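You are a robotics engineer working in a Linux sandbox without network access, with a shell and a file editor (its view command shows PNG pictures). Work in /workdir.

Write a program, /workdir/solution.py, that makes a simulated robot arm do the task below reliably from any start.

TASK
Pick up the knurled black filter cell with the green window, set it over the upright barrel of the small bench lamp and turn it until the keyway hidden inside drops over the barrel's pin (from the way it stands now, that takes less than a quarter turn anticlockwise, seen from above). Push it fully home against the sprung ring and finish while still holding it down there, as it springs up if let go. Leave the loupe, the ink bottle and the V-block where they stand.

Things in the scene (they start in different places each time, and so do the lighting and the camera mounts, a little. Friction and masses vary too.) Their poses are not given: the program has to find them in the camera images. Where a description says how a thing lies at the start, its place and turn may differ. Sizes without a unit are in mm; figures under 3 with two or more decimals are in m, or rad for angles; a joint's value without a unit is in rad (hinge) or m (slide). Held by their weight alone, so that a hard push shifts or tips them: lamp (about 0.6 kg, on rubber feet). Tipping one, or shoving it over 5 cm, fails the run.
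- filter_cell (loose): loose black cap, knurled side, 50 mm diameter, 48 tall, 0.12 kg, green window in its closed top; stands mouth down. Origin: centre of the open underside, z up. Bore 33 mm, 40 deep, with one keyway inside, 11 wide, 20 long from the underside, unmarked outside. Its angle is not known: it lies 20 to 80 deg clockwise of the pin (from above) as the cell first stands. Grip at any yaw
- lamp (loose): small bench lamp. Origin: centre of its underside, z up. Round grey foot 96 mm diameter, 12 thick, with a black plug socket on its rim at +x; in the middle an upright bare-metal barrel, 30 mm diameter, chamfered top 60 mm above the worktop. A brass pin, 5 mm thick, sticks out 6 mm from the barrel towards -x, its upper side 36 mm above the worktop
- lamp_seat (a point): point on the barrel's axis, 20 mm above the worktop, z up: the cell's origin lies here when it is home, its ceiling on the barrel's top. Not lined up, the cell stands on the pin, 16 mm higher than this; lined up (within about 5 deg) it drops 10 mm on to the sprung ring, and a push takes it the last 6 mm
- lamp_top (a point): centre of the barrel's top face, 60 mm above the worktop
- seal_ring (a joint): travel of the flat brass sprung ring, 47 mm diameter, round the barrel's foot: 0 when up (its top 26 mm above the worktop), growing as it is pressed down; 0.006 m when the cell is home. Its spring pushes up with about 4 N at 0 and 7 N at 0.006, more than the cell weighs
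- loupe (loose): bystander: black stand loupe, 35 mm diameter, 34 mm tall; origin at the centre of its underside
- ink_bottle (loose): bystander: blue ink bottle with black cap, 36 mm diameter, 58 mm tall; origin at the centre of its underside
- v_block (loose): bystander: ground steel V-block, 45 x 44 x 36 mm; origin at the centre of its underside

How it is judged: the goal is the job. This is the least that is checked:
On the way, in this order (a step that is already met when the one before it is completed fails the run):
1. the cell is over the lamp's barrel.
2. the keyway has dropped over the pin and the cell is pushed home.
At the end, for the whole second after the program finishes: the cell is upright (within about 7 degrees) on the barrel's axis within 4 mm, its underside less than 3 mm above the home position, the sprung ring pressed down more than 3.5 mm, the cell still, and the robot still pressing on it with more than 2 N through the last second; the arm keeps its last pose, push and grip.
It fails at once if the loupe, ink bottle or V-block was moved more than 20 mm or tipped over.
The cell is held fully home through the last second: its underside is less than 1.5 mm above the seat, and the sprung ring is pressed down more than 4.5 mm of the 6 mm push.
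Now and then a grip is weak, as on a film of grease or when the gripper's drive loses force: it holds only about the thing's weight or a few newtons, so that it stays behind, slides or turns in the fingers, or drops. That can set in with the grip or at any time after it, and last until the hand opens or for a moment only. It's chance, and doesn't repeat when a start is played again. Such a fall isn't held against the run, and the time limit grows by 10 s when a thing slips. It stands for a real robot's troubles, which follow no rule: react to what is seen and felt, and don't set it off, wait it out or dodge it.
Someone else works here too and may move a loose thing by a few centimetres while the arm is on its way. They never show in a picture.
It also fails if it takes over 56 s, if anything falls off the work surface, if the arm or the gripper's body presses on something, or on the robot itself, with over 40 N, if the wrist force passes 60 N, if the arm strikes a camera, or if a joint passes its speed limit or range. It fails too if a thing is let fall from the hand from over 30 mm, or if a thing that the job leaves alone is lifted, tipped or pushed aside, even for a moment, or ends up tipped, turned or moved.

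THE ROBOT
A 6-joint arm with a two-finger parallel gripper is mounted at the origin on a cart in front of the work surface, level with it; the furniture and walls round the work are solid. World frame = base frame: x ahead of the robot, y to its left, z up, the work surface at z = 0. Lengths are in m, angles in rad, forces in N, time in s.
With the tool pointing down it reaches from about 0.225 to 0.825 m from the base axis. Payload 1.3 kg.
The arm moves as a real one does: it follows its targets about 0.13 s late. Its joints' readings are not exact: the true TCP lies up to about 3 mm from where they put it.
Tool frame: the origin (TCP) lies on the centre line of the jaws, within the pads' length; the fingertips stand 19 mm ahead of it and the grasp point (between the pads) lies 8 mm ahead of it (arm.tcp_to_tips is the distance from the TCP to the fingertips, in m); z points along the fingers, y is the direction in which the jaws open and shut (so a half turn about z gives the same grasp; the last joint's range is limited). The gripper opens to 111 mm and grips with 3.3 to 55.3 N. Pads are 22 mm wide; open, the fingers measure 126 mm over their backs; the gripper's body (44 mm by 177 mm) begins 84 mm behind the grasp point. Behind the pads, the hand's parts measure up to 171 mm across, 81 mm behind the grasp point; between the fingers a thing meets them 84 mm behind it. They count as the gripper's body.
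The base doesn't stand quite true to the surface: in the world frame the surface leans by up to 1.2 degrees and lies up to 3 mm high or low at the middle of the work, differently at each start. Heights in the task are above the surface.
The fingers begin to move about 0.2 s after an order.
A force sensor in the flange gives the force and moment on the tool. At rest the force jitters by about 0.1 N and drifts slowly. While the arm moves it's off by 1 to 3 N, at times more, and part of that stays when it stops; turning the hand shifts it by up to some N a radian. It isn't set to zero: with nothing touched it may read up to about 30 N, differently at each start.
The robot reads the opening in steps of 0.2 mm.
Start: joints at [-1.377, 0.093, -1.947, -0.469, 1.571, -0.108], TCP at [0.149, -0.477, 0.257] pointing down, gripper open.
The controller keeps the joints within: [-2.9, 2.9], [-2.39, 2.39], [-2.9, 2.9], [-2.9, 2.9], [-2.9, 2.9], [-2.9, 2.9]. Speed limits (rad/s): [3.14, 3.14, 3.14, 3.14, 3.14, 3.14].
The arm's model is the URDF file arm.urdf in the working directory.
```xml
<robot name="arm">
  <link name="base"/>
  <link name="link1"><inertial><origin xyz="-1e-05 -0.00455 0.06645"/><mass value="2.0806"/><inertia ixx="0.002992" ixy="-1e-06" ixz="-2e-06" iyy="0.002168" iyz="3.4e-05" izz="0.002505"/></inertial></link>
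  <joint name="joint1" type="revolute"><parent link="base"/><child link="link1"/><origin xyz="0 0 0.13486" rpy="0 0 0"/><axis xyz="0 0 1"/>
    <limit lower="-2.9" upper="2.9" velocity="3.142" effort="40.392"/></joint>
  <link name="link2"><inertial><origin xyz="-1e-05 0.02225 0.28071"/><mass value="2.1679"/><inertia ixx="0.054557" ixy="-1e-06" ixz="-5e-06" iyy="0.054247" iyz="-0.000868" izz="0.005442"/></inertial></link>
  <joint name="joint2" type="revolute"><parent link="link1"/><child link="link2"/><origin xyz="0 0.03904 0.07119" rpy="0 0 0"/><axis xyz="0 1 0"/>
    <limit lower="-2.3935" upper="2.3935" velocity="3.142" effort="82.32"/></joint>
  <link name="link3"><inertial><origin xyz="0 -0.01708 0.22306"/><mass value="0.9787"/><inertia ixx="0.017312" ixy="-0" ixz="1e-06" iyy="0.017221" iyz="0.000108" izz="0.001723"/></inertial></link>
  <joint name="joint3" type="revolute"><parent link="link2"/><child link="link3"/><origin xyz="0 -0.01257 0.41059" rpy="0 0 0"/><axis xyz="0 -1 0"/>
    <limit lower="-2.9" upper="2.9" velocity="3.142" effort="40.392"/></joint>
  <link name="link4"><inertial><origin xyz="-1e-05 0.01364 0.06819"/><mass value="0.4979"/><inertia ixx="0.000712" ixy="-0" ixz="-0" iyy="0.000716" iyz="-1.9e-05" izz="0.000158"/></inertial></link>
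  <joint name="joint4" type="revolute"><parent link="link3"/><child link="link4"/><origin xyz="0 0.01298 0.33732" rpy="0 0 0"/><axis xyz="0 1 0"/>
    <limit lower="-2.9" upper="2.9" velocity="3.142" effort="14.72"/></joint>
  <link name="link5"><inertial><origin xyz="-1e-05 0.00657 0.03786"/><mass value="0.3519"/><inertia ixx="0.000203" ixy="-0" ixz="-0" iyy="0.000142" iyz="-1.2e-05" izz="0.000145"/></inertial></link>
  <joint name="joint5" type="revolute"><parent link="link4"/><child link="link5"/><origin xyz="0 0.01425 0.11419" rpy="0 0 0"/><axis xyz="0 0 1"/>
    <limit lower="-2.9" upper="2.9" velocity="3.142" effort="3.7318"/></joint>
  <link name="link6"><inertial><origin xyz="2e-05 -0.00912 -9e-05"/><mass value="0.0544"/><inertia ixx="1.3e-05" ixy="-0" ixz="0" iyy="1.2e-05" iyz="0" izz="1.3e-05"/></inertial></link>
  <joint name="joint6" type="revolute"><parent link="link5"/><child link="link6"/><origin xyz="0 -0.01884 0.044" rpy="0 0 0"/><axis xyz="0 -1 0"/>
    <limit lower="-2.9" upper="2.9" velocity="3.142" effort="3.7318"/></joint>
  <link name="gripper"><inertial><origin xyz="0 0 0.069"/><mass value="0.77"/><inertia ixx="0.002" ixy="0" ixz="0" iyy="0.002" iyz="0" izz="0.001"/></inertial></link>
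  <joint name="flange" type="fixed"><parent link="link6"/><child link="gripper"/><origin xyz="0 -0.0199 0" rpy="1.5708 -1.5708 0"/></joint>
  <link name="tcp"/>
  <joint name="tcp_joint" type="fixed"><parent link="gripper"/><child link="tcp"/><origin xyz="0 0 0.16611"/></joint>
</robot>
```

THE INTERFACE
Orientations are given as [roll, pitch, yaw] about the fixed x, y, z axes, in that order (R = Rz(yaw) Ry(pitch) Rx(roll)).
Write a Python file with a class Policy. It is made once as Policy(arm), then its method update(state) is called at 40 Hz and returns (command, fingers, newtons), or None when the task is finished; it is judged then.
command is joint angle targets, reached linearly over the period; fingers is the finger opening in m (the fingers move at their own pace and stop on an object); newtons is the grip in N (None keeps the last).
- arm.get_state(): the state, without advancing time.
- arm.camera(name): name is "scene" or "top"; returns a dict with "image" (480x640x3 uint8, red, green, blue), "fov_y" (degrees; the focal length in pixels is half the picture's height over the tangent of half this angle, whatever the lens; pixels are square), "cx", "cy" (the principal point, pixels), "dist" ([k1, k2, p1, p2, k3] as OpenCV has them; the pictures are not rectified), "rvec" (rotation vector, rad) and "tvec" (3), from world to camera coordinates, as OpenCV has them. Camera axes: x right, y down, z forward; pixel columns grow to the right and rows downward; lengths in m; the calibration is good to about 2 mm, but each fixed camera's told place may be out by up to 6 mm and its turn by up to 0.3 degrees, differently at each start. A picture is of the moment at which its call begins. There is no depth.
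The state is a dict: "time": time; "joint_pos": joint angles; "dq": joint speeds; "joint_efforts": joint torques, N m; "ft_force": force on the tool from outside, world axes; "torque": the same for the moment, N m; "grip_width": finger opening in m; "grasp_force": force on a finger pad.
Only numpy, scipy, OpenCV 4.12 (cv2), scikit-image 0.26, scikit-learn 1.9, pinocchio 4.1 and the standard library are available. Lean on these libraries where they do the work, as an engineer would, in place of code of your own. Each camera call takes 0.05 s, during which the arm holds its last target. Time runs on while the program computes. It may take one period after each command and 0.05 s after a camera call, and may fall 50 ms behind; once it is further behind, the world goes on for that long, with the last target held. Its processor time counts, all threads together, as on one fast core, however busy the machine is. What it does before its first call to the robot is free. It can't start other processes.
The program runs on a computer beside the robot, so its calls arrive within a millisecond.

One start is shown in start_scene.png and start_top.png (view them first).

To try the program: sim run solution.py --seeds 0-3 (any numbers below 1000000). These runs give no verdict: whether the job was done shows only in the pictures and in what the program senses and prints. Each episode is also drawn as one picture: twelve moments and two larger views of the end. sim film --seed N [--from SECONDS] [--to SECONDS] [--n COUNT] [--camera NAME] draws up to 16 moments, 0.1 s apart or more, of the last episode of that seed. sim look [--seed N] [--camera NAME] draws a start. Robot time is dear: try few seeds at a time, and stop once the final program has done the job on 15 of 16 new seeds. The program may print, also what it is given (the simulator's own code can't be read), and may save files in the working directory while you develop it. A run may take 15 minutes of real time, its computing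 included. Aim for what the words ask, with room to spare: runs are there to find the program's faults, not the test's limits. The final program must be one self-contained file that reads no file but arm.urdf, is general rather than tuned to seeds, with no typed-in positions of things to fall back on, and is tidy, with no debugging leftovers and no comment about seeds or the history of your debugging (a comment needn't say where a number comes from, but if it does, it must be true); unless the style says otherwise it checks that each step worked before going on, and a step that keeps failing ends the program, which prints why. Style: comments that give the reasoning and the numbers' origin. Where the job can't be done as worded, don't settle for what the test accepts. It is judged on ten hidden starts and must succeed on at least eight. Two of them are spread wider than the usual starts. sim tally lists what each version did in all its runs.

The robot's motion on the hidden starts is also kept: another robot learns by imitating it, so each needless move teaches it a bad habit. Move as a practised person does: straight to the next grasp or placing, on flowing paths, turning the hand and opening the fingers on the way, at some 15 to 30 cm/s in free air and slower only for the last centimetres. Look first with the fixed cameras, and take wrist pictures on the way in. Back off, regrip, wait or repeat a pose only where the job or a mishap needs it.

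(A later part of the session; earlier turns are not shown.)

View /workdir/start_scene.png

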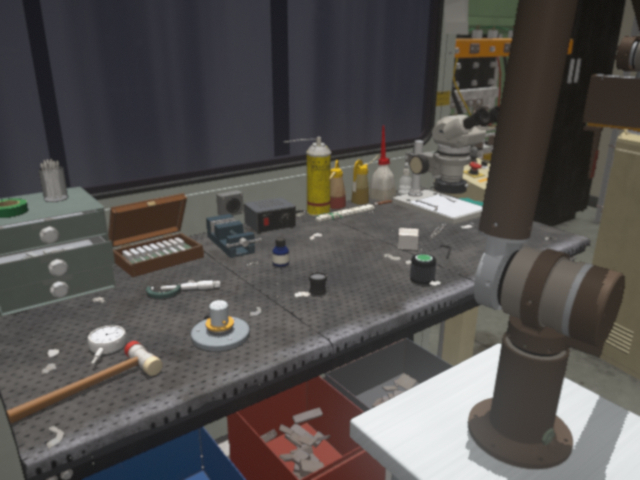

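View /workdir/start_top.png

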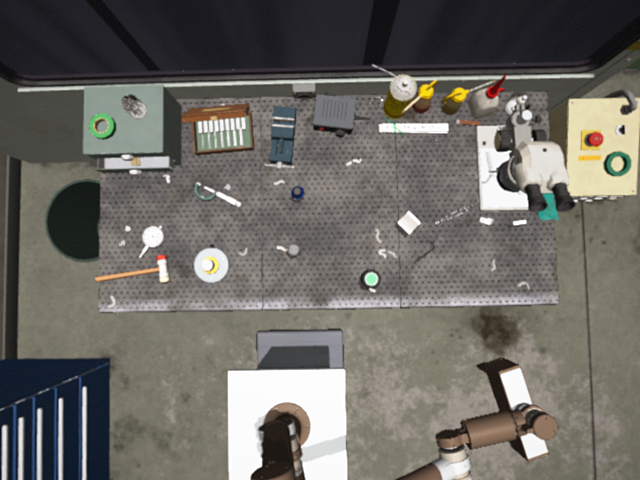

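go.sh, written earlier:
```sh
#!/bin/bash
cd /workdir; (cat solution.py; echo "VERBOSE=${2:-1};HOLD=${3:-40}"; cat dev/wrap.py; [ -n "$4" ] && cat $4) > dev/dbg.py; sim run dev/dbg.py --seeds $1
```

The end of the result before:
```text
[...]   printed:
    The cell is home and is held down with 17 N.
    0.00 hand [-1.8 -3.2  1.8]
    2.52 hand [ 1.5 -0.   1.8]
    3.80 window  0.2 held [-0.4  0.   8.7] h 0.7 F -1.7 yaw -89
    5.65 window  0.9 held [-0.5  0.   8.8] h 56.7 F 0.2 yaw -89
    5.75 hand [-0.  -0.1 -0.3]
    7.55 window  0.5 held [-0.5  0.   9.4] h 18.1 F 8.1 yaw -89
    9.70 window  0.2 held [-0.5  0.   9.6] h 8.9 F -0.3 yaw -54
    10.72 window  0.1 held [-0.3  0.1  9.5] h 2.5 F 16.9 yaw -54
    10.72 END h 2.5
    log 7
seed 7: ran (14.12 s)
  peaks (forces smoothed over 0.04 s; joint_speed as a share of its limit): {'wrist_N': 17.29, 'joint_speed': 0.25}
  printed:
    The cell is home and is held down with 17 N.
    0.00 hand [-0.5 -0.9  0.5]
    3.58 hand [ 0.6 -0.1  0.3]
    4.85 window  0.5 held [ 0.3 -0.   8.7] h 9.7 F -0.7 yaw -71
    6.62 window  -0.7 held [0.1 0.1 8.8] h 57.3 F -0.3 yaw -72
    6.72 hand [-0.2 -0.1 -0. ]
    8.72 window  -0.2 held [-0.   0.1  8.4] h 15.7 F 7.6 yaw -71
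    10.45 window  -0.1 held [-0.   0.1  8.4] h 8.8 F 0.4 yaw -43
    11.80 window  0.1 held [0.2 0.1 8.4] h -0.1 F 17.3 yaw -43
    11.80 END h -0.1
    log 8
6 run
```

```bash
cd /workdir; cat > dev/p3.py <<'E'
import sys;sys.path[:0]=['dev','.']
from plot import *
import pickle
ims=[]
for i in sys.argv[1:]:
    L,V,ev=pickle.load(open('logs/r%03d.pkl'%int(i),'rb'))
    k=[j for j,l in enumerate(L) if l[0]=='press'][0];L=L[k:]
    t=np.array([l[1]['time'] for l in L]);g=lambda k:np.array([l[1][k] for l in L]);T=np.array([l[4] for l in L]);A=np.array([l[3] for l in L])
    mk=[(t[i],L[i][0]) for i in range(len(L)) if i==0 or L[i][0]!=L[i-1][0]]
    plot(t,[('F '+i,g('ft_force')-T[:,:3]),('M',g('torque')-T[:,3:]),('z',np.clip((A[:,2]-A[-1,2])*1e3,-5,20))],'pics/p.png',mk,W=620,H=150);ims.append(cv2.imread('pics/p.png'))
ims+=[ims[0]*0]*(-len(ims)%3)
cv2.imwrite('pics/p.png',np.vstack([np.hstack(ims[k:k+3]) for k in range(0,len(ims),3)]))
E
python3 dev/p3.py 3 4 5 6 7 8
```

View /workdir/pics/p.png

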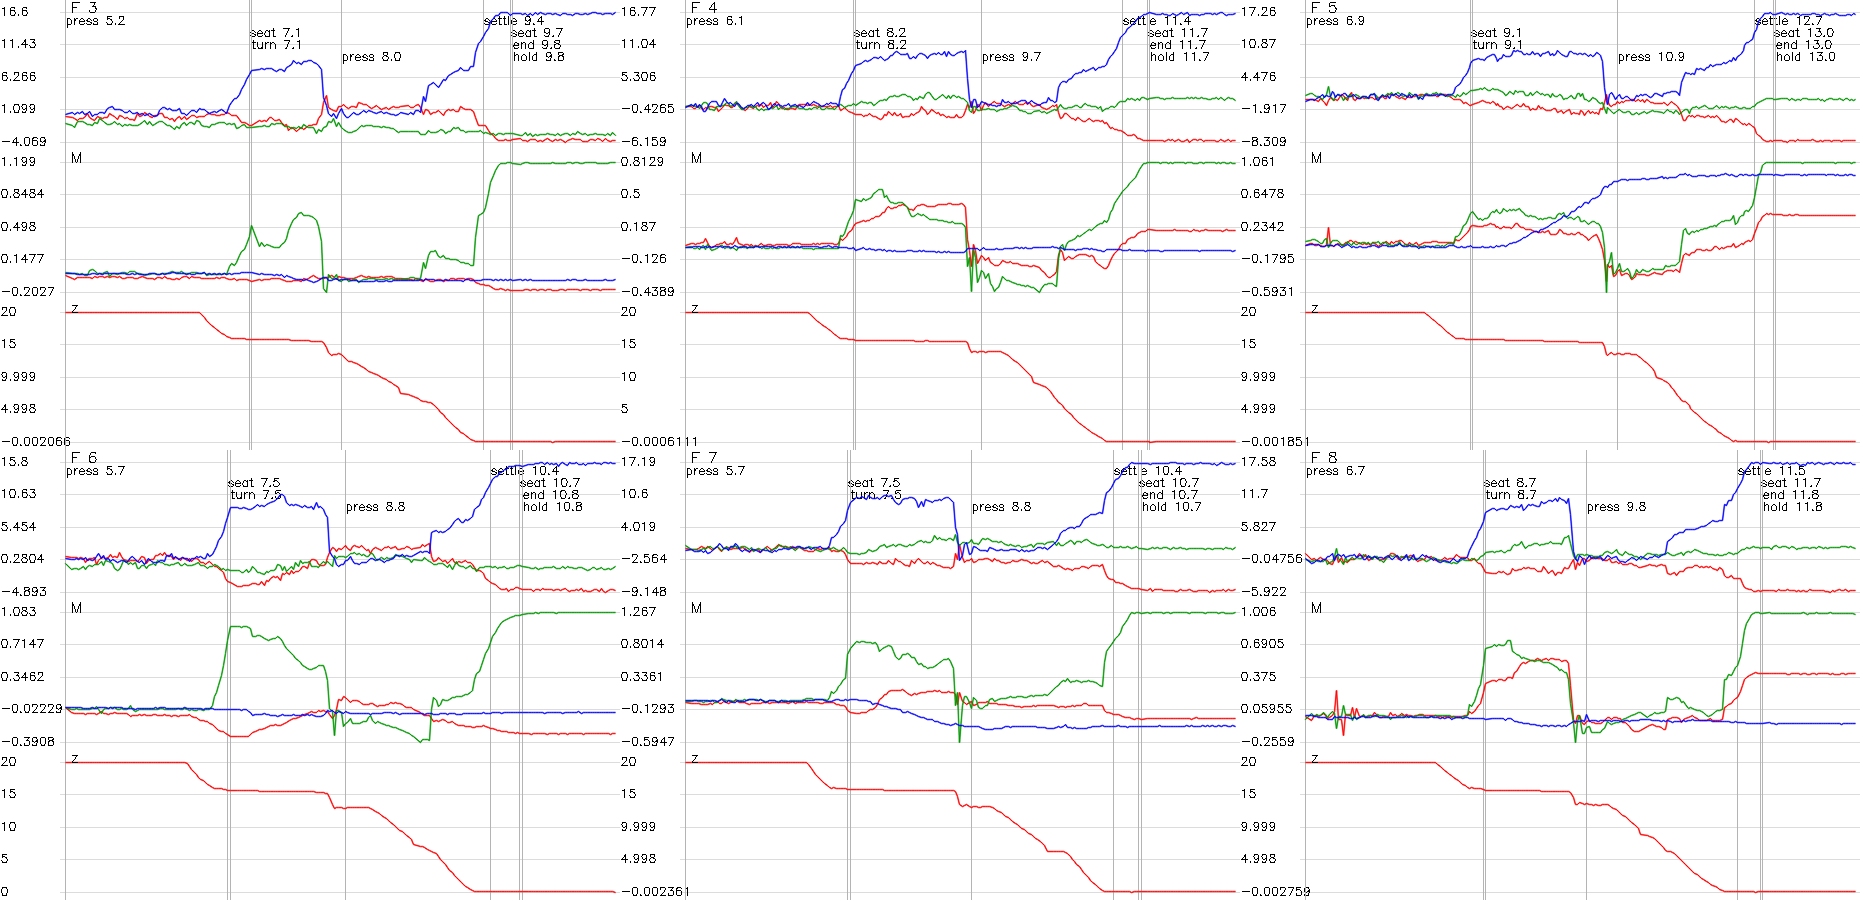

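```bash
cd /workdir; cat > dev/ed.py <<'E'
s=open('/workdir/solution.py').read()
def rep(a,b):
    global s
    assert s.count(a)==1,(s.count(a),a)
    s=s.replace(a,b)
def between(a,b,new):
    global s
    i=s.index(a);j=s.index(b,i);s=s[:i]+new+s[j:]
def save(): open('/workdir/solution.py','w').write(s)
E
PYTHONPATH=dev python3 - <<'E'
from ed import *
between('    def turn(self','    def aim_again','''    def turn(self, last_yaw):
        """Turn anticlockwise, bearing on the pin, until the cell sinks (True)."""
        # The pin's height is known, which sharpens the estimate of where home is.
        self.survey.tie(self.survey.on_hand(self.state["joint_pos"], held=True),
                        self.survey.on_bench("lamp", SEAT_H + ON_PIN + WINDOW_H), UP[None], 0.001)
        rate, sunk, levels, pushes = 0.0, False, deque(maxlen=20), deque(maxlen=20)
        while not sunk and self.path.goal[3] < last_yaw:
            rate = min(TURN_RATE, rate + TURN_RATE * PERIOD / 0.25)
            yield from self.feel(self.bear(), rate)
            levels.append(self.pose[2])
            pushes.append(self.push)
            # At the keyway the push falls away and the hand springs about 2 mm down.
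            sunk = max(levels) - levels[-1] > 0.001 or max(pushes) - pushes[-1] > 5.0
        # The cell slips off the round pin while still a little short of the keyway's
        # middle; the lag and this run-out add some 6 degrees.
        for share in np.linspace(1, 0, 6):
            yield from self.feel(self.bear(), share * rate)
        if sunk and max(pushes) - self.push > 5.0:
            self.tare[2] += self.push  # the cell hangs free, so what is left is the turn's drift
        return sunk

''')
between('    def bear(','    def seat(','''    def bear(self):
        """The sinking speed that keeps the cell on the pin; quicker once the pin has gone."""
        lack = TURN_FORCE - self.push
        if lack < 0 and self.path.goal[2] >= self.pose[2]:
            return 0.0  # the force's zero drifts as the hand turns: never let that lift the cell
        return np.clip(GIVE * (lack + 4 * max(lack - 3.0, 0.0)), -0.010, 0.010)

''')
rep("0.5 * (lifted - start)","0.6 * (lifted - start)")
rep('''        # While the hand does not yet cover the lamp from above.
        yield from self.until(arrival - 0.85)
        self.track("lamp", (yield from self.look("top")))
        arrival = max(arrival, self.path.go(self.lamp_pose(CARRY, yaw), self.now))
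''','''        # From above while the hand does not yet cover the lamp; then from the side, in time
        # to clear the barrel with a cell that has slid down.
        for name, early in (("top", 0.9), ("scene", 0.55)):
            yield from self.until(arrival - early)
            view = yield from self.look(name)
            self.track("lamp", view)
            if name == "scene":
                self.sight_held(view)
            arrival = max(arrival, self.path.go(self.lamp_pose(CARRY, yaw), self.now))
''')
save()
E
dev/go.sh 8-15 0 4| grep -v -E "drawn"
```

```text
seed 8: ran (13.05 s)
  peaks (forces smoothed over 0.04 s; joint_speed as a share of its limit): {'wrist_N': 13.59, 'joint_speed': 0.22}; upsets: ['filter_cell was moved 16 mm at 1.6 s']
  printed:
    The cell is home and is held down with 15 N.
    1.93 track cell scene True [ 8.8 12.6 -0.1] MOVED
    11.62 END h 0.7
    log 11
seed 9: ran (13.22 s)
  peaks (forces smoothed over 0.04 s; joint_speed as a share of its limit): {'wrist_N': 17.53, 'joint_speed': 0.24}; upsets: ['filter_cell was moved 22 mm at 2.5 s']
  printed:
    The cell is home and is held down with 15 N.
    2.83 track cell scene True [-18.6 -10.7   0.1] MOVED
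    11.80 END h 0.3
    log 12
seed 10: ran (11.77 s)
  peaks (forces smoothed over 0.04 s; joint_speed as a share of its limit): {'wrist_N': 15.4, 'joint_speed': 0.23}
  printed:
    The cell is home and is held down with 16 N.
    10.35 END h 1.0
    log 9
seed 11: ran (11.52 s)
  peaks (forces smoothed over 0.04 s; joint_speed as a share of its limit): {'wrist_N': 14.76, 'joint_speed': 0.23}
  printed:
    The cell is home and is held down with 16 N.
    10.10 END h 1.4
    log 10
seed 12: ran (15.07 s)
  peaks (forces smoothed over 0.04 s; joint_speed as a share of its limit): {'wrist_N': 17.0, 'joint_speed': 0.33}
  printed:
    The cell is home and is held down with 15 N.
    13.65 END h 1.2
    log 14
seed 13: ran (12.92 s)
  peaks (forces smoothed over 0.04 s; joint_speed as a share of its limit): {'wrist_N': 14.46, 'joint_speed': 0.29}; upsets: ['filter_cell was moved 32 mm at 2.3 s']
  printed:
    The cell is home and is held down with 15 N.
    2.38 track cell top True [-17.7 -27.   -0.1] MOVED
    11.50 END h 0.1
    log 13
seed 14: ran (12.3 s)
  peaks (forces smoothed over 0.04 s; joint_speed as a share of its limit): {'wrist_N': 14.16, 'joint_speed': 0.29}
  printed:
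    The cell is home and is held down with 15 N.
    4.83 track lamp scene False [0. 0. 0.] 
    10.88 END h 0.8
    log 15
seed 15: ran (12.17 s)
  peaks (forces smoothed over 0.04 s; joint_speed as a share of its limit): {'wrist_N': 15.4, 'joint_speed': 0.2}
  printed:
    The cell is home and is held down with 16 N.
    10.75 END h 0.5
    log 16
8 run
```

```bash
cd /workdir; cat > dev/inj.py <<'E'

_B2=Policy
class Policy(_B2):
    done=False;t0=None
    @property
    def weak(s): return False if MODE in('grease','behind','grease2') else super().weak
    def lamp_pose(s,h,y):
        p=super().lamp_pose(h,y)
        if MODE=='aim' and not s.done: p[0]+=.009
        if MODE=='past' and not s.done: p[3]=s.path.goal[3] if s.t0 else y+1.9; s.t0=1
        return p
    def update(s,st):
        r=super().update(st)
        if r is None: return r
        q,w,n=r;ph=s.L[-1][0]
        if MODE=='drop' and not s.done and ph=='carry':
            s.t0=s.t0 or s.now
            if s.now>s.t0+TD: w=.054
            if s.now>s.t0+TD+.3: s.done=True
        if MODE=='behind' and not s.done and ph in('close','carry'):
            w=.0515
            if ph=='carry' and s.pose[2]>.065: s.done=True
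        if MODE=='behind' and ph=='find_dropped_cell': s.done=True
        if MODE in('grease','drive','grease2') and not s.done:
            if ph==('turn' if MODE!='grease2' else 'settle'): s.t0=1
            if s.t0: n=3.3
            if s.t0 and w>.05: s.done=True
        if MODE in('aim','past') and ph in('aim_again','turn'): s.done=True
        return q,w,n
E
inj(){ (echo "MODE='$1';TD=${3:-0}"; cat dev/inj.py) > dev/i.py; echo "== $1"; dev/go.sh $2 1 4 dev/i.py | grep -v -E "track .* True \[0. 0. 0.\]| hand |1 run"; }
declare -f inj > dev/inj.sh
inj drop 3 0.8; inj behind 10; inj grease 5; inj aim 11; inj past 4
```

```text
== drop
seed 3: ran (17.6 s)
  peaks (forces smoothed over 0.04 s; joint_speed as a share of its limit): {'wrist_N': 16.09, 'joint_speed': 0.45}; upsets: ['filter_cell was moved 25 mm at 2.0 s']
  printed:
    The cell has slipped from the fingers; fetching it again.
    The cell is home and is held down with 17 N.
    2.15 track cell top True [-12.5  21.    0.1] MOVED
    2.75 track cell scene True [-0.   0.1 -0.2] 
    4.65 window  -0.8 held [-0.  -0.   8.5] h 21.7 F -1.0 yaw -72
    5.70 window None 0.0 held [ 0.1 -0.1  8.3] h 57.8 F 1.7 yaw -71
    8.10 track cell scene False [0. 0. 0.] 
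    9.07 window  0.0 held [1.1 0.  8.5] h 21.6 F -2.2 yaw -93
    9.75 window  -0.3 held [ 1.5 -0.   8.5] h 56.0 F -0.6 yaw -93
    10.20 window  0.2 held [ 1.5 -0.   8.5] h 55.7 F -1.2 yaw -93
    12.32 window  0.3 held [ 1.5 -0.   8.5] h 15.5 F 8.2 yaw -93
    14.80 window  -0.1 held [ 1.5 -0.   8.5] h 8.9 F 0.3 yaw -43
    16.18 window  -0.0 held [ 1.3 -0.   8.5] h 0.0 F 17.0 yaw -43
    16.18 END h 0.0
    log 17
seed 3 drawn, picture: /workdir/pics/film_30_3.png
== behind
seed 10: ran (8.8 s)
  peaks (forces smoothed over 0.04 s; joint_speed as a share of its limit): {'wrist_N': 3.88, 'joint_speed': 0.23}
  printed:
    The cell has slipped from the fingers; fetching it again.
    Giving up: the dropped cell is not to be seen standing upright
    3.67 window  -27.7 held [ 0.  -0.   8.8] h 17.9 F -0.9 yaw -56
    7.38 END h -23.7
    log 18
seed 10 drawn, picture: /workdir/pics/film_31_10.png
== grease
seed 5: ran (17.1 s)
  peaks (forces smoothed over 0.04 s; joint_speed as a share of its limit): {'wrist_N': 17.51, 'joint_speed': 0.34}
  printed:
    The cell slides or sticks -1 mm above home; regripping.
    The cell is home and is held down with 16 N.
    4.92 window  0.5 held [ 0.4 -0.   8.7] h 25.5 F -2.9 yaw -73
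    6.47 window  0.2 held [0.2 0.1 8.7] h 59.3 F -2.5 yaw -73
    6.92 window  0.1 held [0.2 0.1 8.7] h 58.1 F -2.5 yaw -74
    9.18 window  0.1 held [0.2 0.1 8.6] h 14.5 F 7.4 yaw -74
    11.25 window  0.4 held [-0.1  0.1  8.7] h 9.0 F 1.0 yaw -23
    12.97 window  4.7 held [-0.   0.1  8.7] h -5.6 F 9.2 yaw -24
    13.35 window  13.0 held [-0.1  0.  13.4] h -4.2 F 0.8 yaw -24
    14.15 window  0.4 held [0. 0. 9.] h 7.5 F -0.6 yaw -23
    14.22 window  0.0 held [0.5 0.2 9.2] h 8.0 F -0.7 yaw -23
    15.68 window  0.4 held [0.8 0.4 9.2] h 0.1 F 16.2 yaw -24
    15.68 END h 0.2
    log 19
seed 5 drawn, picture: /workdir/pics/film_32_5.png
== aim
seed 11: ran (13.22 s)
  peaks (forces smoothed over 0.04 s; joint_speed as a share of its limit): {'wrist_N': 15.37, 'joint_speed': 0.25}
  printed:
    The cell has landed on the barrel's top; aiming again.
    The cell is home and is held down with 16 N.
    3.83 window  -2.1 held [-0.2 -0.   8.6] h 23.6 F -2.8 yaw -62
    4.70 window  1.8 held [-0.2 -0.1  7.8] h 57.7 F -1.5 yaw -62
    5.15 window  0.4 held [ 0.4 -0.1  9. ] h 56.8 F -1.3 yaw -62
    5.92 window  0.1 held [ 0.4 -0.2  9.1] h 42.8 F 8.4 yaw -62
    6.35 window  -0.8 held [ 0.3 -0.1  9.2] h 51.8 F 0.0 yaw -62
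    6.80 window  0.3 held [ 0.2 -0.2  8.9] h 57.8 F 0.2 yaw -62
    8.62 window  0.3 held [ 0.2 -0.2  9. ] h 17.9 F 8.7 yaw -62
    10.65 window  -0.2 held [ 0.4 -0.1  8.3] h 9.0 F 0.6 yaw -30
    11.80 window  -0.3 held [ 0.8 -0.1  8.2] h 1.5 F 16.0 yaw -30
    11.80 END h 1.4
    log 20
seed 11 drawn, picture: /workdir/pics/film_33_11.png
== past
seed 4: ran (38.05 s)
  peaks (forces smoothed over 0.04 s; joint_speed as a share of its limit): {'wrist_N': 13.8, 'joint_speed': 0.62}
  printed:
    No keyway yet; taking a fresh grip to turn further.
    No keyway yet; taking a fresh grip to turn further.
    No keyway yet; taking a fresh grip to turn further.
    No keyway yet; taking a fresh grip to turn further.
    Giving up: no keyway was found in a whole turn
    3.88 window  0.0 held [-0.4  0.   8.7] h 21.0 F -2.7 yaw -63
    4.85 window  -0.1 held [-0.4  0.   8.7] h 55.1 F -1.0 yaw 7
    5.30 window  -0.1 held [-0.3  0.   8.6] h 57.2 F -2.6 yaw 45
    7.25 window None 0.0 held [-0.4  0.   8.7] h 17.6 F 7.8 yaw 46
    11.32 window None 0.0 held [-0.5  0.   8.1] h 13.6 F 1.4 yaw 158
    13.28 window None 0.0 held [0. 0. 9.] h 16.3 F 4.4 yaw 45
    13.40 window None 0.0 held [0. 0. 9.] h 16.2 F 7.2 yaw 45
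    17.48 window None 0.0 held [0.  0.  8.9] h 15.0 F -1.6 yaw 158
    19.45 window None 0.0 held [0. 0. 9.] h 15.1 F 2.1 yaw 46
    19.90 window None 0.0 held [0. 0. 9.] h 14.3 F 7.7 yaw 45
    23.98 window  2.6 held [ 0.   0.  10.1] h 16.4 F -2.2 yaw 158
    25.95 window None 0.0 held [0. 0. 9.] h 18.1 F 1.3 yaw 46
    26.57 window None 0.0 held [0. 0. 9.] h 17.5 F 8.7 yaw 46
    30.65 window  0.6 held [0.  0.  7.9] h 17.0 F -0.0 yaw 159
    32.62 window None 0.0 held [0. 0. 9.] h 18.2 F 0.8 yaw 46
    32.92 window None 0.0 held [0. 0. 9.] h 17.4 F 7.5 yaw 46
    36.62 END h 20.4
    log 21
seed 4 drawn, picture: /workdir/pics/film_34_4.png
```

```bash
cd /workdir; python3 dev/views.py 17 18 21; python3 dev/p2.py 21 6 25
```

View /workdir/pics/z.png

View /workdir/pics/p.png

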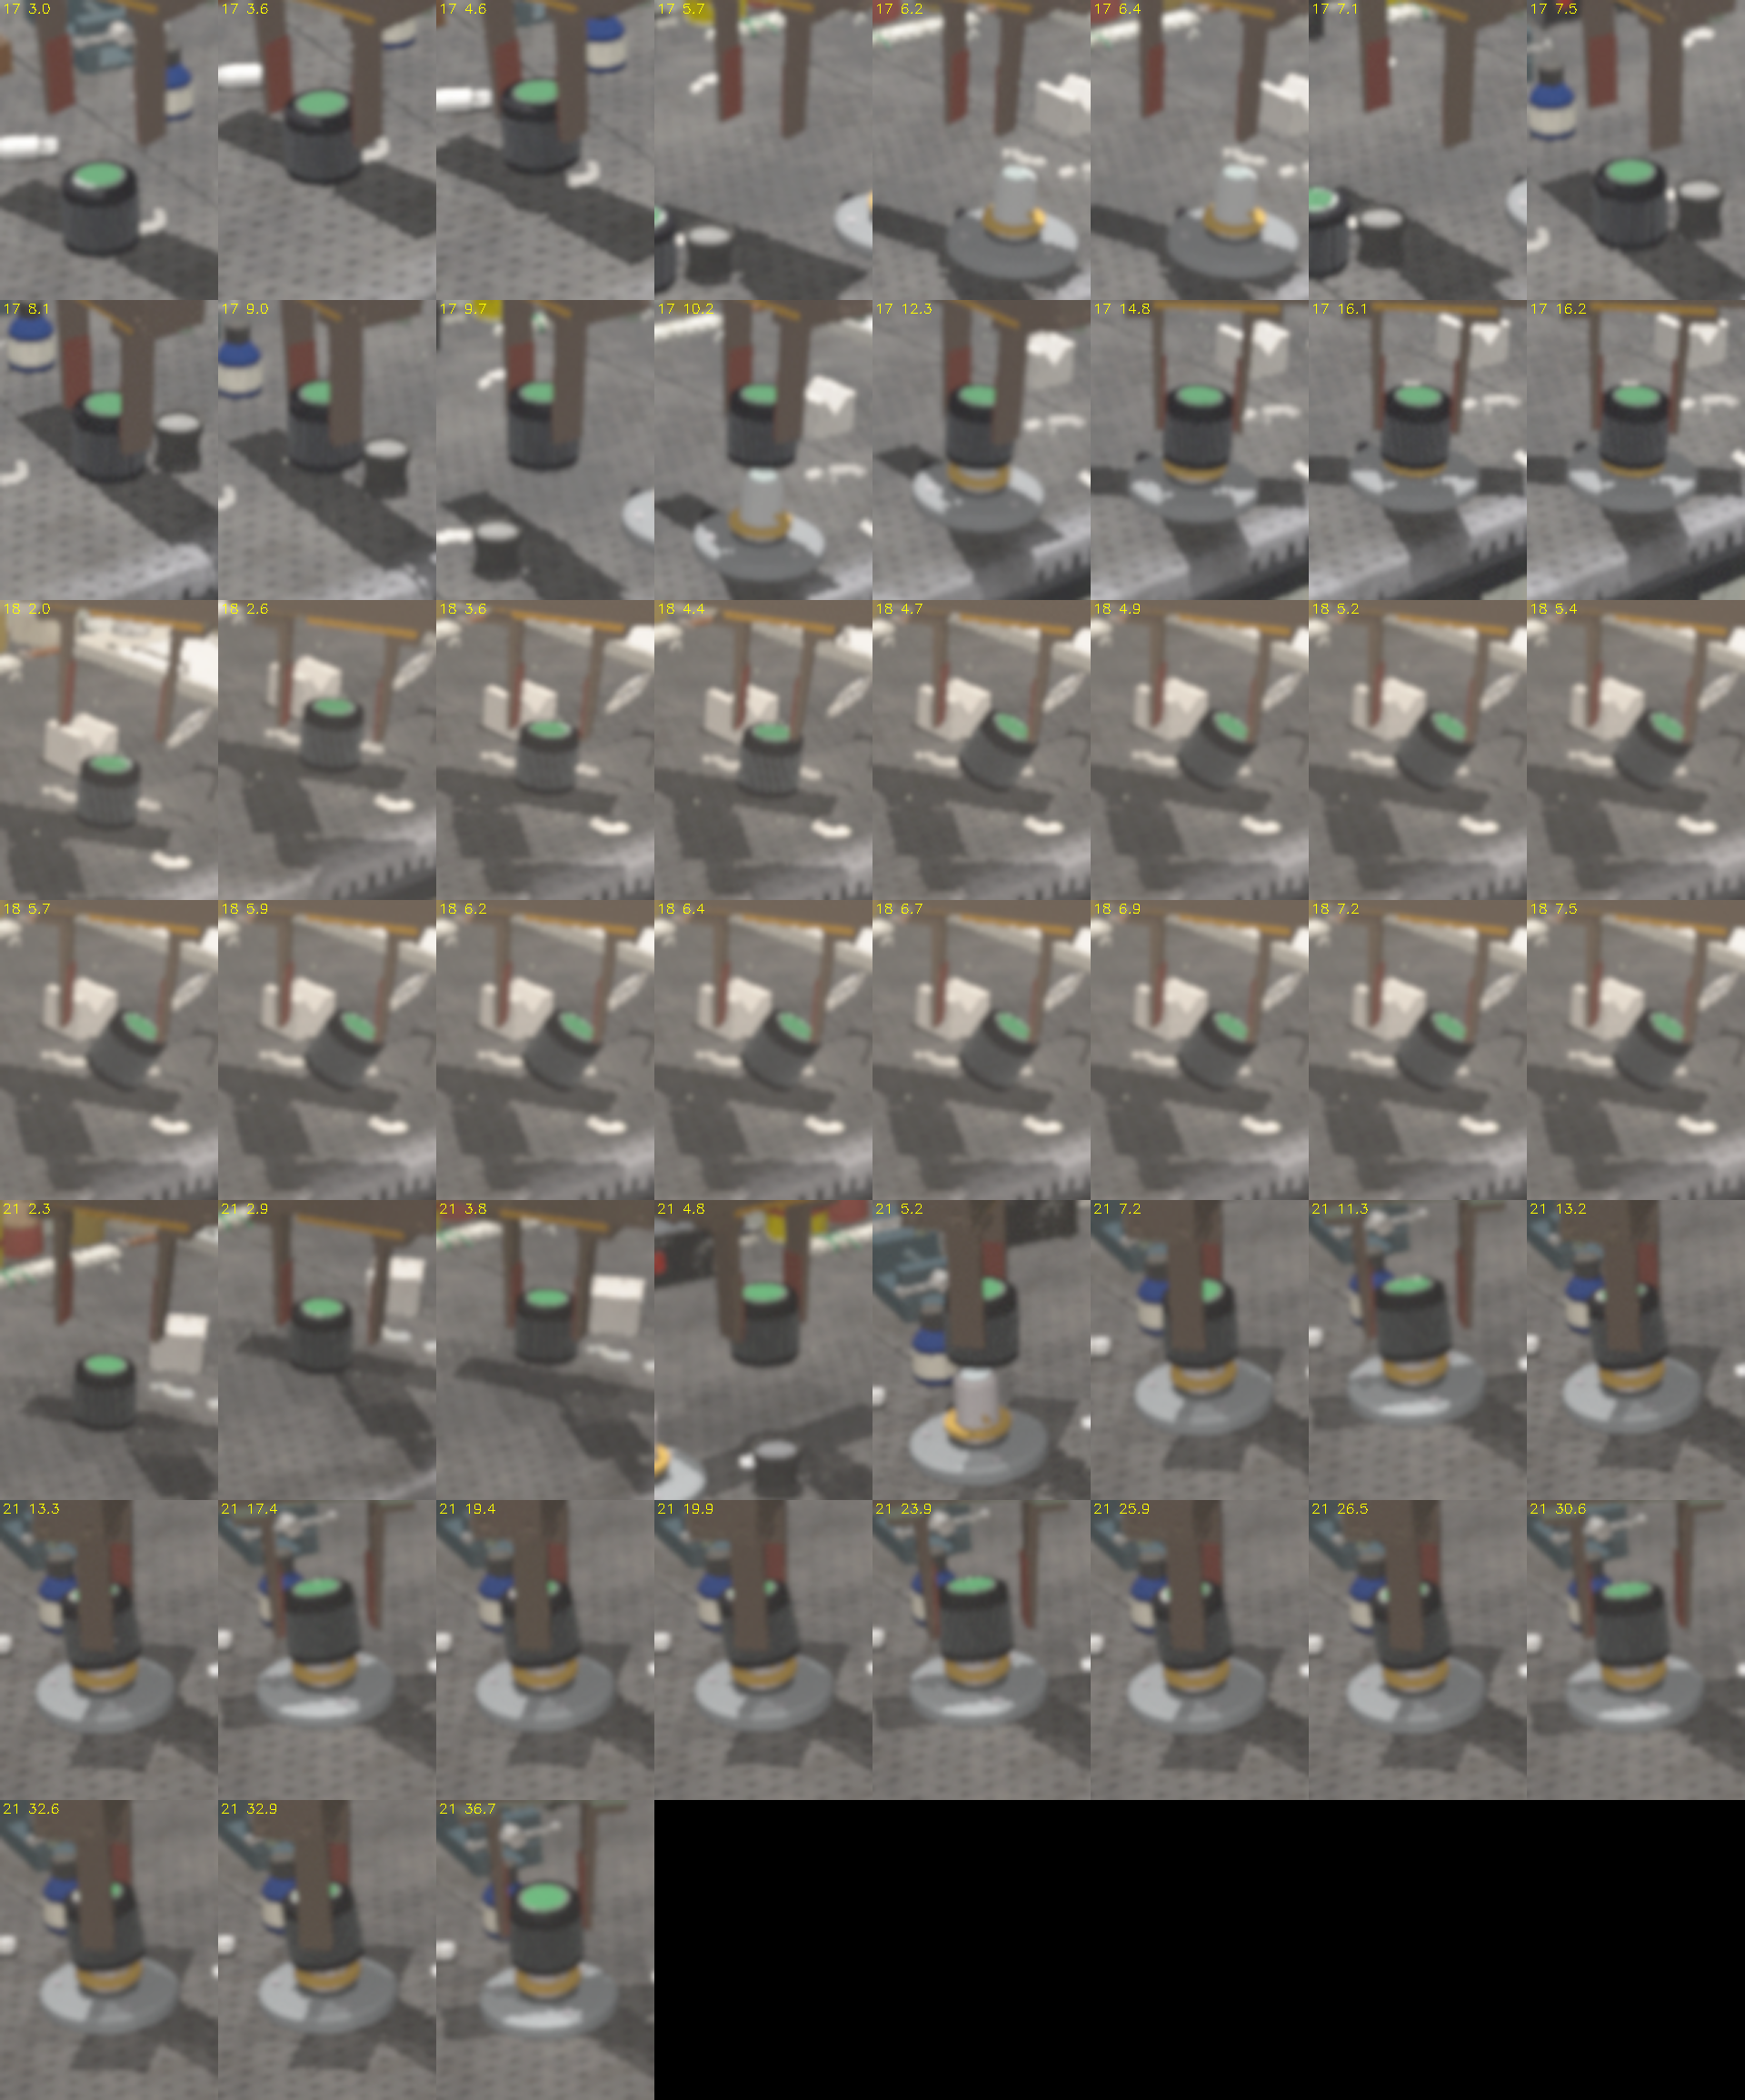

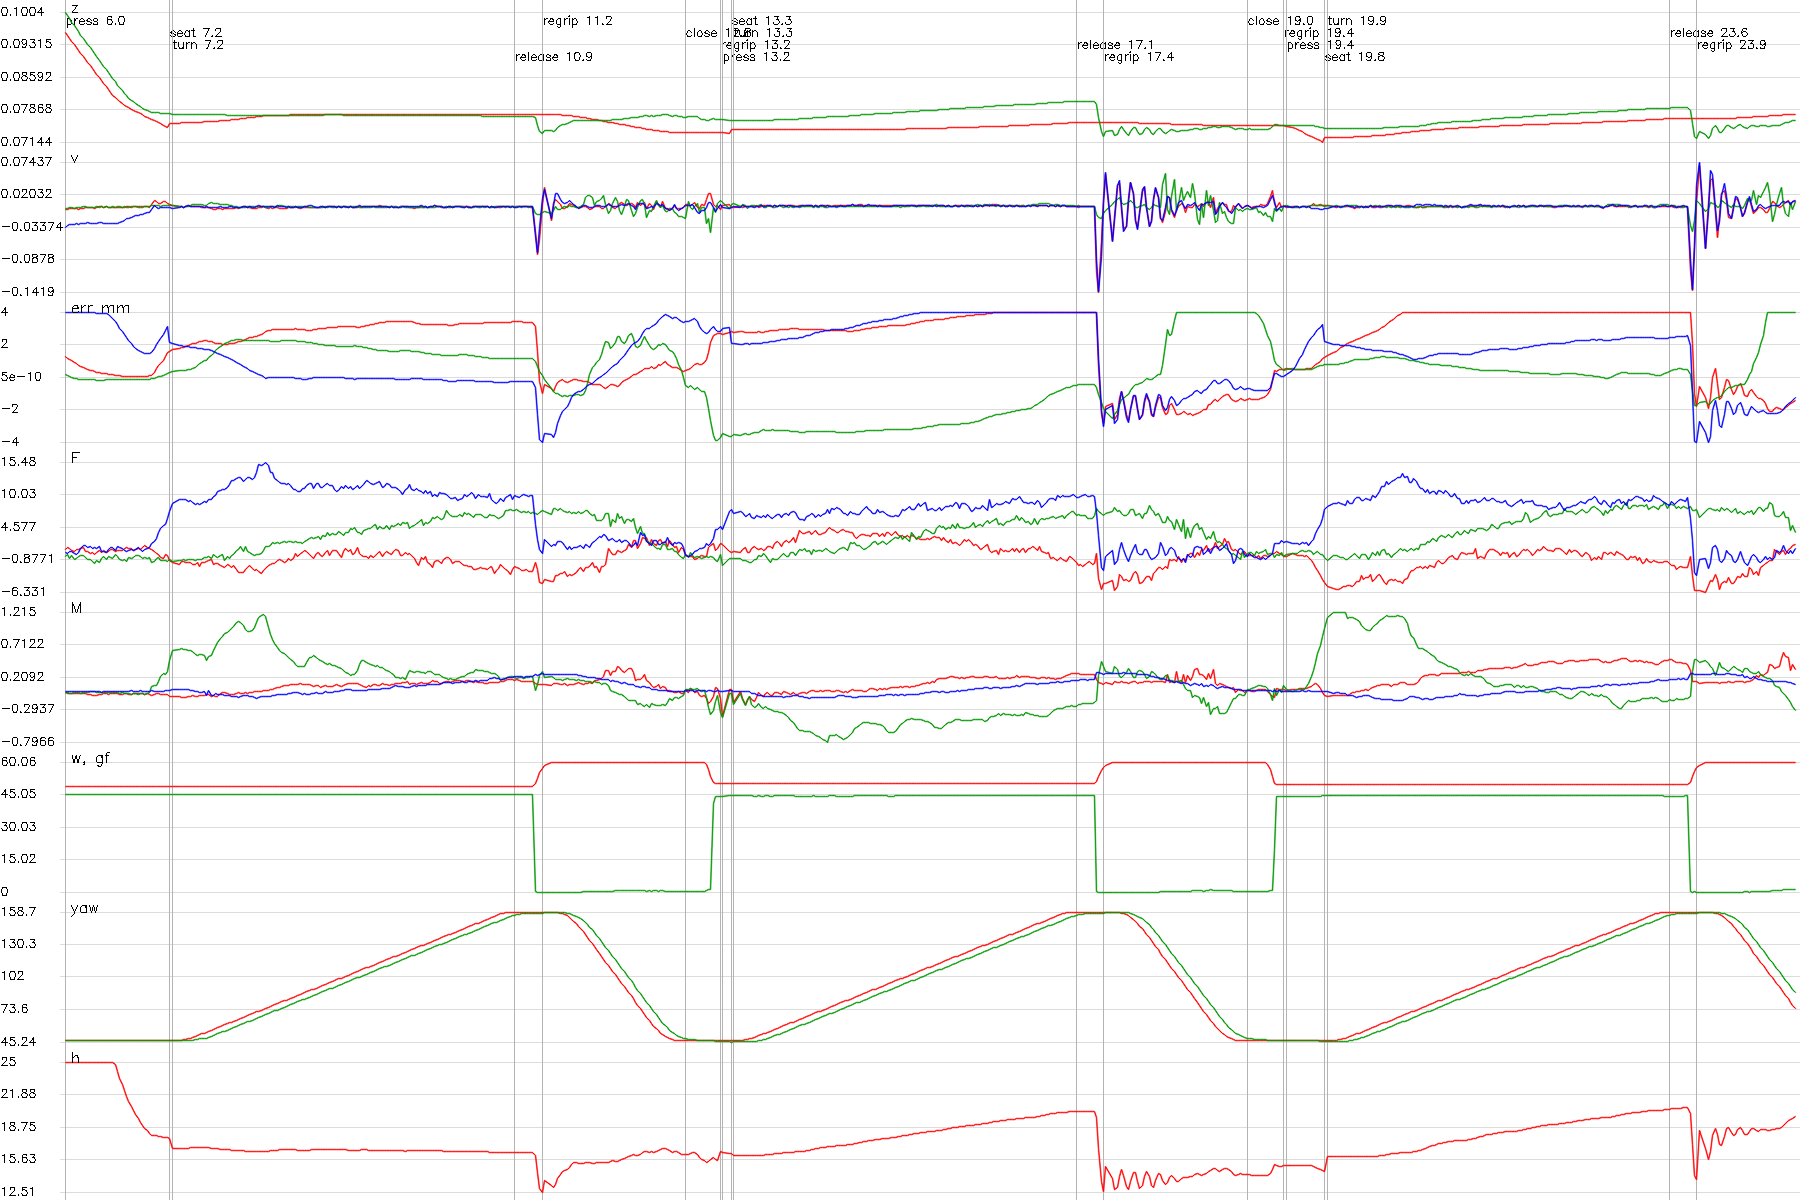

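```bash
cd /workdir; PYTHONPATH=dev python3 - <<'E'
from ed import *
rep("OPEN, AJAR = 0.072, 0.060","OPEN = 0.072           # 11 mm to spare on each side, yet slim enough to pass a neighbour\nWIDE = 0.078           # clears a cell that leans on the pin, its top some 7 mm off the axis")
rep('''def find_back(''','''def find_socket(view, foot):
    """The lamp's yaw, from the small dark socket just outside its foot in the top picture."""
    uv = view.project(foot + np.array([0.051, 0.053, 0.055])[:, None, None] * SPOKES)
    grey = cv2.remap(view.rgb, uv.astype(np.float32), None, cv2.INTER_LINEAR).mean(axis=(0, 2))
    # Darker than the bench 18 degrees to either side, which a broad shadow is not.
    notch = np.minimum(np.roll(grey, 3), np.roll(grey, -3)) - gaussian_filter1d(grey, 0.8, mode="wrap")
    x, y, _ = SPOKES[notch.argmax()]
    return np.arctan2(y, x)


def find_back(''')
rep('''        self.obstacles = find_obs''','''        self.lamp_yaw = find_socket(top, self.survey.apparent(top, self.place("lamp", FOOT_H)))
        self.obstacles = find_obs''')
rep("        self.path = self.command = self.lean = self.state = self.pose = self.obstacles = self.side = None\n","        self.path = self.command = self.lean = self.state = self.pose = None\n        self.side = self.obstacles = self.lamp_yaw = None\n")
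between("    def release(self)","    # ----",'''    def release(self, opening):
        self.fingers, self.holding = opening, False
        deadline = self.now + 1.0
        while self.state["grip_width"] < opening - 0.006 and self.now < deadline:
            yield

''')
rep('''            yield from self.release()
        self.holding = True''','''            yield from self.release(OPEN)
        self.holding = True''')
between('''        if self.sight_held((yield from self.look("scene"))) < -0.006:''','''        arrival = self.path.go(self.lamp_pose(CARRY''','''        if self.sight_held((yield from self.look("scene"))) < -0.006 or self.weak:
            yield from self.put_back(pickup)
            raise Dropped
''')
rep('''    def line_up(self''','''    def put_back(self, pickup):
        """The cell is sliding out as it is lifted: set it down, if enough of it is still held."""
        self.path.brake(self.now, 0.1)
        yield from self.until(self.now + 0.1 + LAG)
        self.sight_held((yield from self.look("scene")))
        slid = GRIP_DEPTH - self.survey["held"][2]
        if slid < 0.018:  # any further, and the tips would press on its shoulder and tip it
            yield from self.until(self.path.go(pickup + [0, 0, slid + 0.002, 0], self.now, speed=0.12))

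    def line_up(self''')
rep('''        for _ in range(12):  # until two pictures agree that it has come to rest
''','''        for attempt in range(12):  # until two pictures agree that it has come to rest
            if attempt == 3:  # it may be leaning on a finger
                yield from self.until(self.path.go(self.path.goal + [0, 0, 0.03, 0], self.now))
''')
rep("if np.linalg.norm(gap[:2]) < 0.008 and 0 < gap[2] < ON_PIN + 0.008:","if np.linalg.norm(gap[:2]) < 0.010 and 0 < gap[2] < ON_PIN + 0.010:")
rep('''        if np.linalg.norm((self.place("cell") - self.pose[:3])[:2]) > 0.008:
            yield from self.rise()
        return False''','''        return False''')
rep('''        yaw = self.grasp_yaw()
        arrival = self.path.go(self.grasp_pose(yaw, HOVER), self.now)
''','''        yaw = self.path.goal[3]
        astray = self.path.goal - self.grasp_pose(yaw)
        if np.linalg.norm(astray[:2]) < 0.005:  # after a slip the hand may be over it already
            hover = min(astray[2], HOVER)
        else:
            yield from self.rise()
            yaw, hover = self.grasp_yaw(), HOVER
        arrival = self.path.go(self.grasp_pose(yaw, hover), self.now)
''')
between("    def rise(self)","    def close(self)",'''    def rise(self):
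        """Open and get the fingers above everything, if they are not there already."""
        self.fingers = OPEN
        above = self.grasp_pose(self.pose[3], HOVER)[2]
        if min(self.pose[2], self.path.goal[2]) < above - 0.010:
            self.path.brake(self.now, 0.1)
            goal = self.path.goal
            goal[2] = above
            yield from self.until(self.path.go(goal, self.now) - 0.1)
            self.track("cell", (yield from self.look("scene")))

''')
between("    def seat(self)","    def press(self)",'''    def seat(self):
        """Press, see how high the cell has stopped, and do what that height calls for."""
        self.zero_force()
        misses = strokes = regrips = 0
        for _ in range(20):
            firm = yield from self.press()
            if firm and self.height() < ON_RING:
                yield from self.settle()
            self.sight_held((yield from self.look("scene")))
            height = self.height()
            firm = firm and not self.weak
            slid = abs(self.survey["held"][2] - GRIP_DEPTH) > 0.007
            # The ring alone cannot push back this hard, so this low it is the barrel's top.
            if firm and height < ON_RING - 0.001 and self.push > HOME_FORCE:
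                return
            if height > ON_PIN + 0.008:
                misses += 1
                if misses > 4:
                    raise Failure("the cell does not go over the barrel")
                print("The cell has landed on the barrel's top; aiming again.")
                yield from self.aim_again(misses)
            elif not firm or slid or height < ON_PIN - 0.005:
                regrips += 1
                if regrips > 4:
                    raise Failure("the cell cannot be pushed home")
                print("The cell slides in the fingers or sticks; taking a fresh grip.")
                yield from self.regrip()
            elif not (yield from self.turn()):
                strokes += 1
                if strokes > 4:
                    raise Failure("no keyway was found in a whole turn")
                print("No keyway yet; taking a fresh grip to turn further.")
                yield from self.regrip()
        raise Failure("the cell does not go home")

''')
rep("def turn(self, last_yaw):","def turn(self):")
rep("while not sunk and self.path.goal[3] < last_yaw:","while not sunk and self.path.goal[3] < self.gripped_yaw + TURN_STROKE:")
rep("        self.holding = True\n","        self.holding, self.gripped_yaw = True, self.path.goal[3]\n")
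rep("self.fingers, self.holding = OPEN, False\n        self.lead","self.fingers, self.holding, self.gripped_yaw = OPEN, False, 0.0\n        self.lead")
rep('''    def aim_again(self, misses, regrip):''','''    def aim_again(self, misses):''')
rep('''        print("The cell has landed on the barrel's top; aiming again.")
        goal''','''        goal''')
s0=open('solution.py').read()
import ed
i=ed.s.index("    def regrip(self")
ed.s=ed.s[:i]+'''    def regrip(self):
        """Leave the cell standing on the lamp and take a fresh grip at the proper depth."""
        deadline = self.now + 0.6
        while self.holding and self.push > 3.0 and self.now < deadline:
            yield from self.feel(-0.012)  # ease off, or the hand springs down as it lets go
        yield from self.release(WIDE)
        self.sight_held((yield from self.look("scene")))
        level, yaw = ON_RING, self.path.goal[3]
        if self.height() > (ON_RING + ON_PIN) / 2:
            # Let go on the pin, the cell leans away from it. Jaws that shut along the pin
            # stand it up again. Of the two such yaws, take the one with room to turn.
            level, yaw = ON_PIN, (self.lamp_yaw + np.radians(45)) % np.pi - np.radians(135)
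        self.survey.add("held", GRIP_DEPTH * UP, [0.001, 0.0004, 0.003])
        yield from self.until(self.path.go(self.lamp_pose(level, yaw), self.now))
        self.zero_force()
        if not (yield from self.close()):
            raise Dropped
        self.sight_held((yield from self.look("scene")))
'''
save()
E
cat > dev/t5.py <<'E'
import sys;sys.path[:0]=['.','dev']
from views import *
import glob
m=cv2.moments;last=[0]
def mm(x): r=m(x);last[0]=r['m00'];return r
cv2.moments=mm
for fn in sorted(glob.glob('data/*.pkl')):
    d=pickle.load(open(fn,'rb'));v=View('top',d['top'][0],None);print(round(np.degrees(find_socket(v,find_foot(v,BENCH+.012*UP,BENCH_HALF)))),end=' ')
print()
for i in range(1,18):
    L,V,ev=load(i);V=[v for v in V if v.name=='scene'];c=find_ring(V[0],BENCH+RING_H*UP,BENCH_HALF);tp=[l[1]['time'] for l in L if l[0]=='press'][0];o=[]
    for v in V:
        if v.t<tp:
            r=find_ring(v,c,.12);o.append('None' if r is None else '%.0f(%.1f)'%(last[0]*(np.linalg.norm(c-v.eye)/v.K[0,0]*1e3)**2,np.linalg.norm(v.project(r)-v.project(c))))
    print(i,*o)
E
python3 dev/t5.py
```

```text
-18 12 6 -18 -18 -6 -6 -6 6 -6 -18 12 
1 537(0.0) 536(0.0) 538(0.0) 539(0.0) 538(0.0) 522(0.6)
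2 486(0.0) 485(0.0) 487(0.0) 486(0.0) 487(0.0) 431(0.2)
3 565(0.0) 564(0.0) 564(0.0) 565(0.0) 563(0.0) 449(1.1)
4 540(0.0) 541(0.0) 541(0.0) 540(0.0) 540(0.0) 391(0.6)
5 588(0.0) 588(0.0) 590(0.0) 588(0.0) 589(0.0) 478(0.7)
6 565(0.0) 563(0.0) 564(0.0) 564(0.0) 563(0.0) 572(0.1)
7 560(0.0) 560(0.0) 560(0.0) 559(0.0) 559(0.0) 496(0.6)
8 586(0.0) 589(0.0) 588(0.0) 588(0.0) 588(0.0) 403(0.7)
9 583(0.0) 581(0.0) 581(0.0) 581(0.0) 580(0.0) 600(0.2) 496(0.3)
10 504(0.0) 504(0.0) 505(0.0) 504(0.0) 503(0.0) 504(0.0) 503(0.0)
11 658(0.0) 659(0.0) 656(0.0) 658(0.0) 657(0.0) 665(0.1) 581(0.9)
12 465(0.0) 467(0.0) 466(0.0) 465(0.0) 465(0.0) 465(0.0) 385(0.4)
13 524(0.0) 524(0.0) 522(0.0) 524(0.0) 526(0.0) 524(0.0) 394(0.6)
14 441(0.0) 442(0.0) 442(0.0) 445(0.0) 442(0.0) 448(0.0) 309(1.1)
15 467(0.0) 472(0.0) 481(0.2) 488(0.2) 275(3.8) None 367(0.1)
16 563(0.0) 564(0.0) 563(0.0) 563(0.0) 563(0.0) 579(0.2) 472(0.4)
17 540(0.0) 541(0.0) 541(0.0) 540(0.0) 540(0.0) 540(0.0) 409(0.8) 410(0.8) 540(0.0) 540(0.0) 540(0.0) 541(0.0) 539(0.0) 393(0.5)
```

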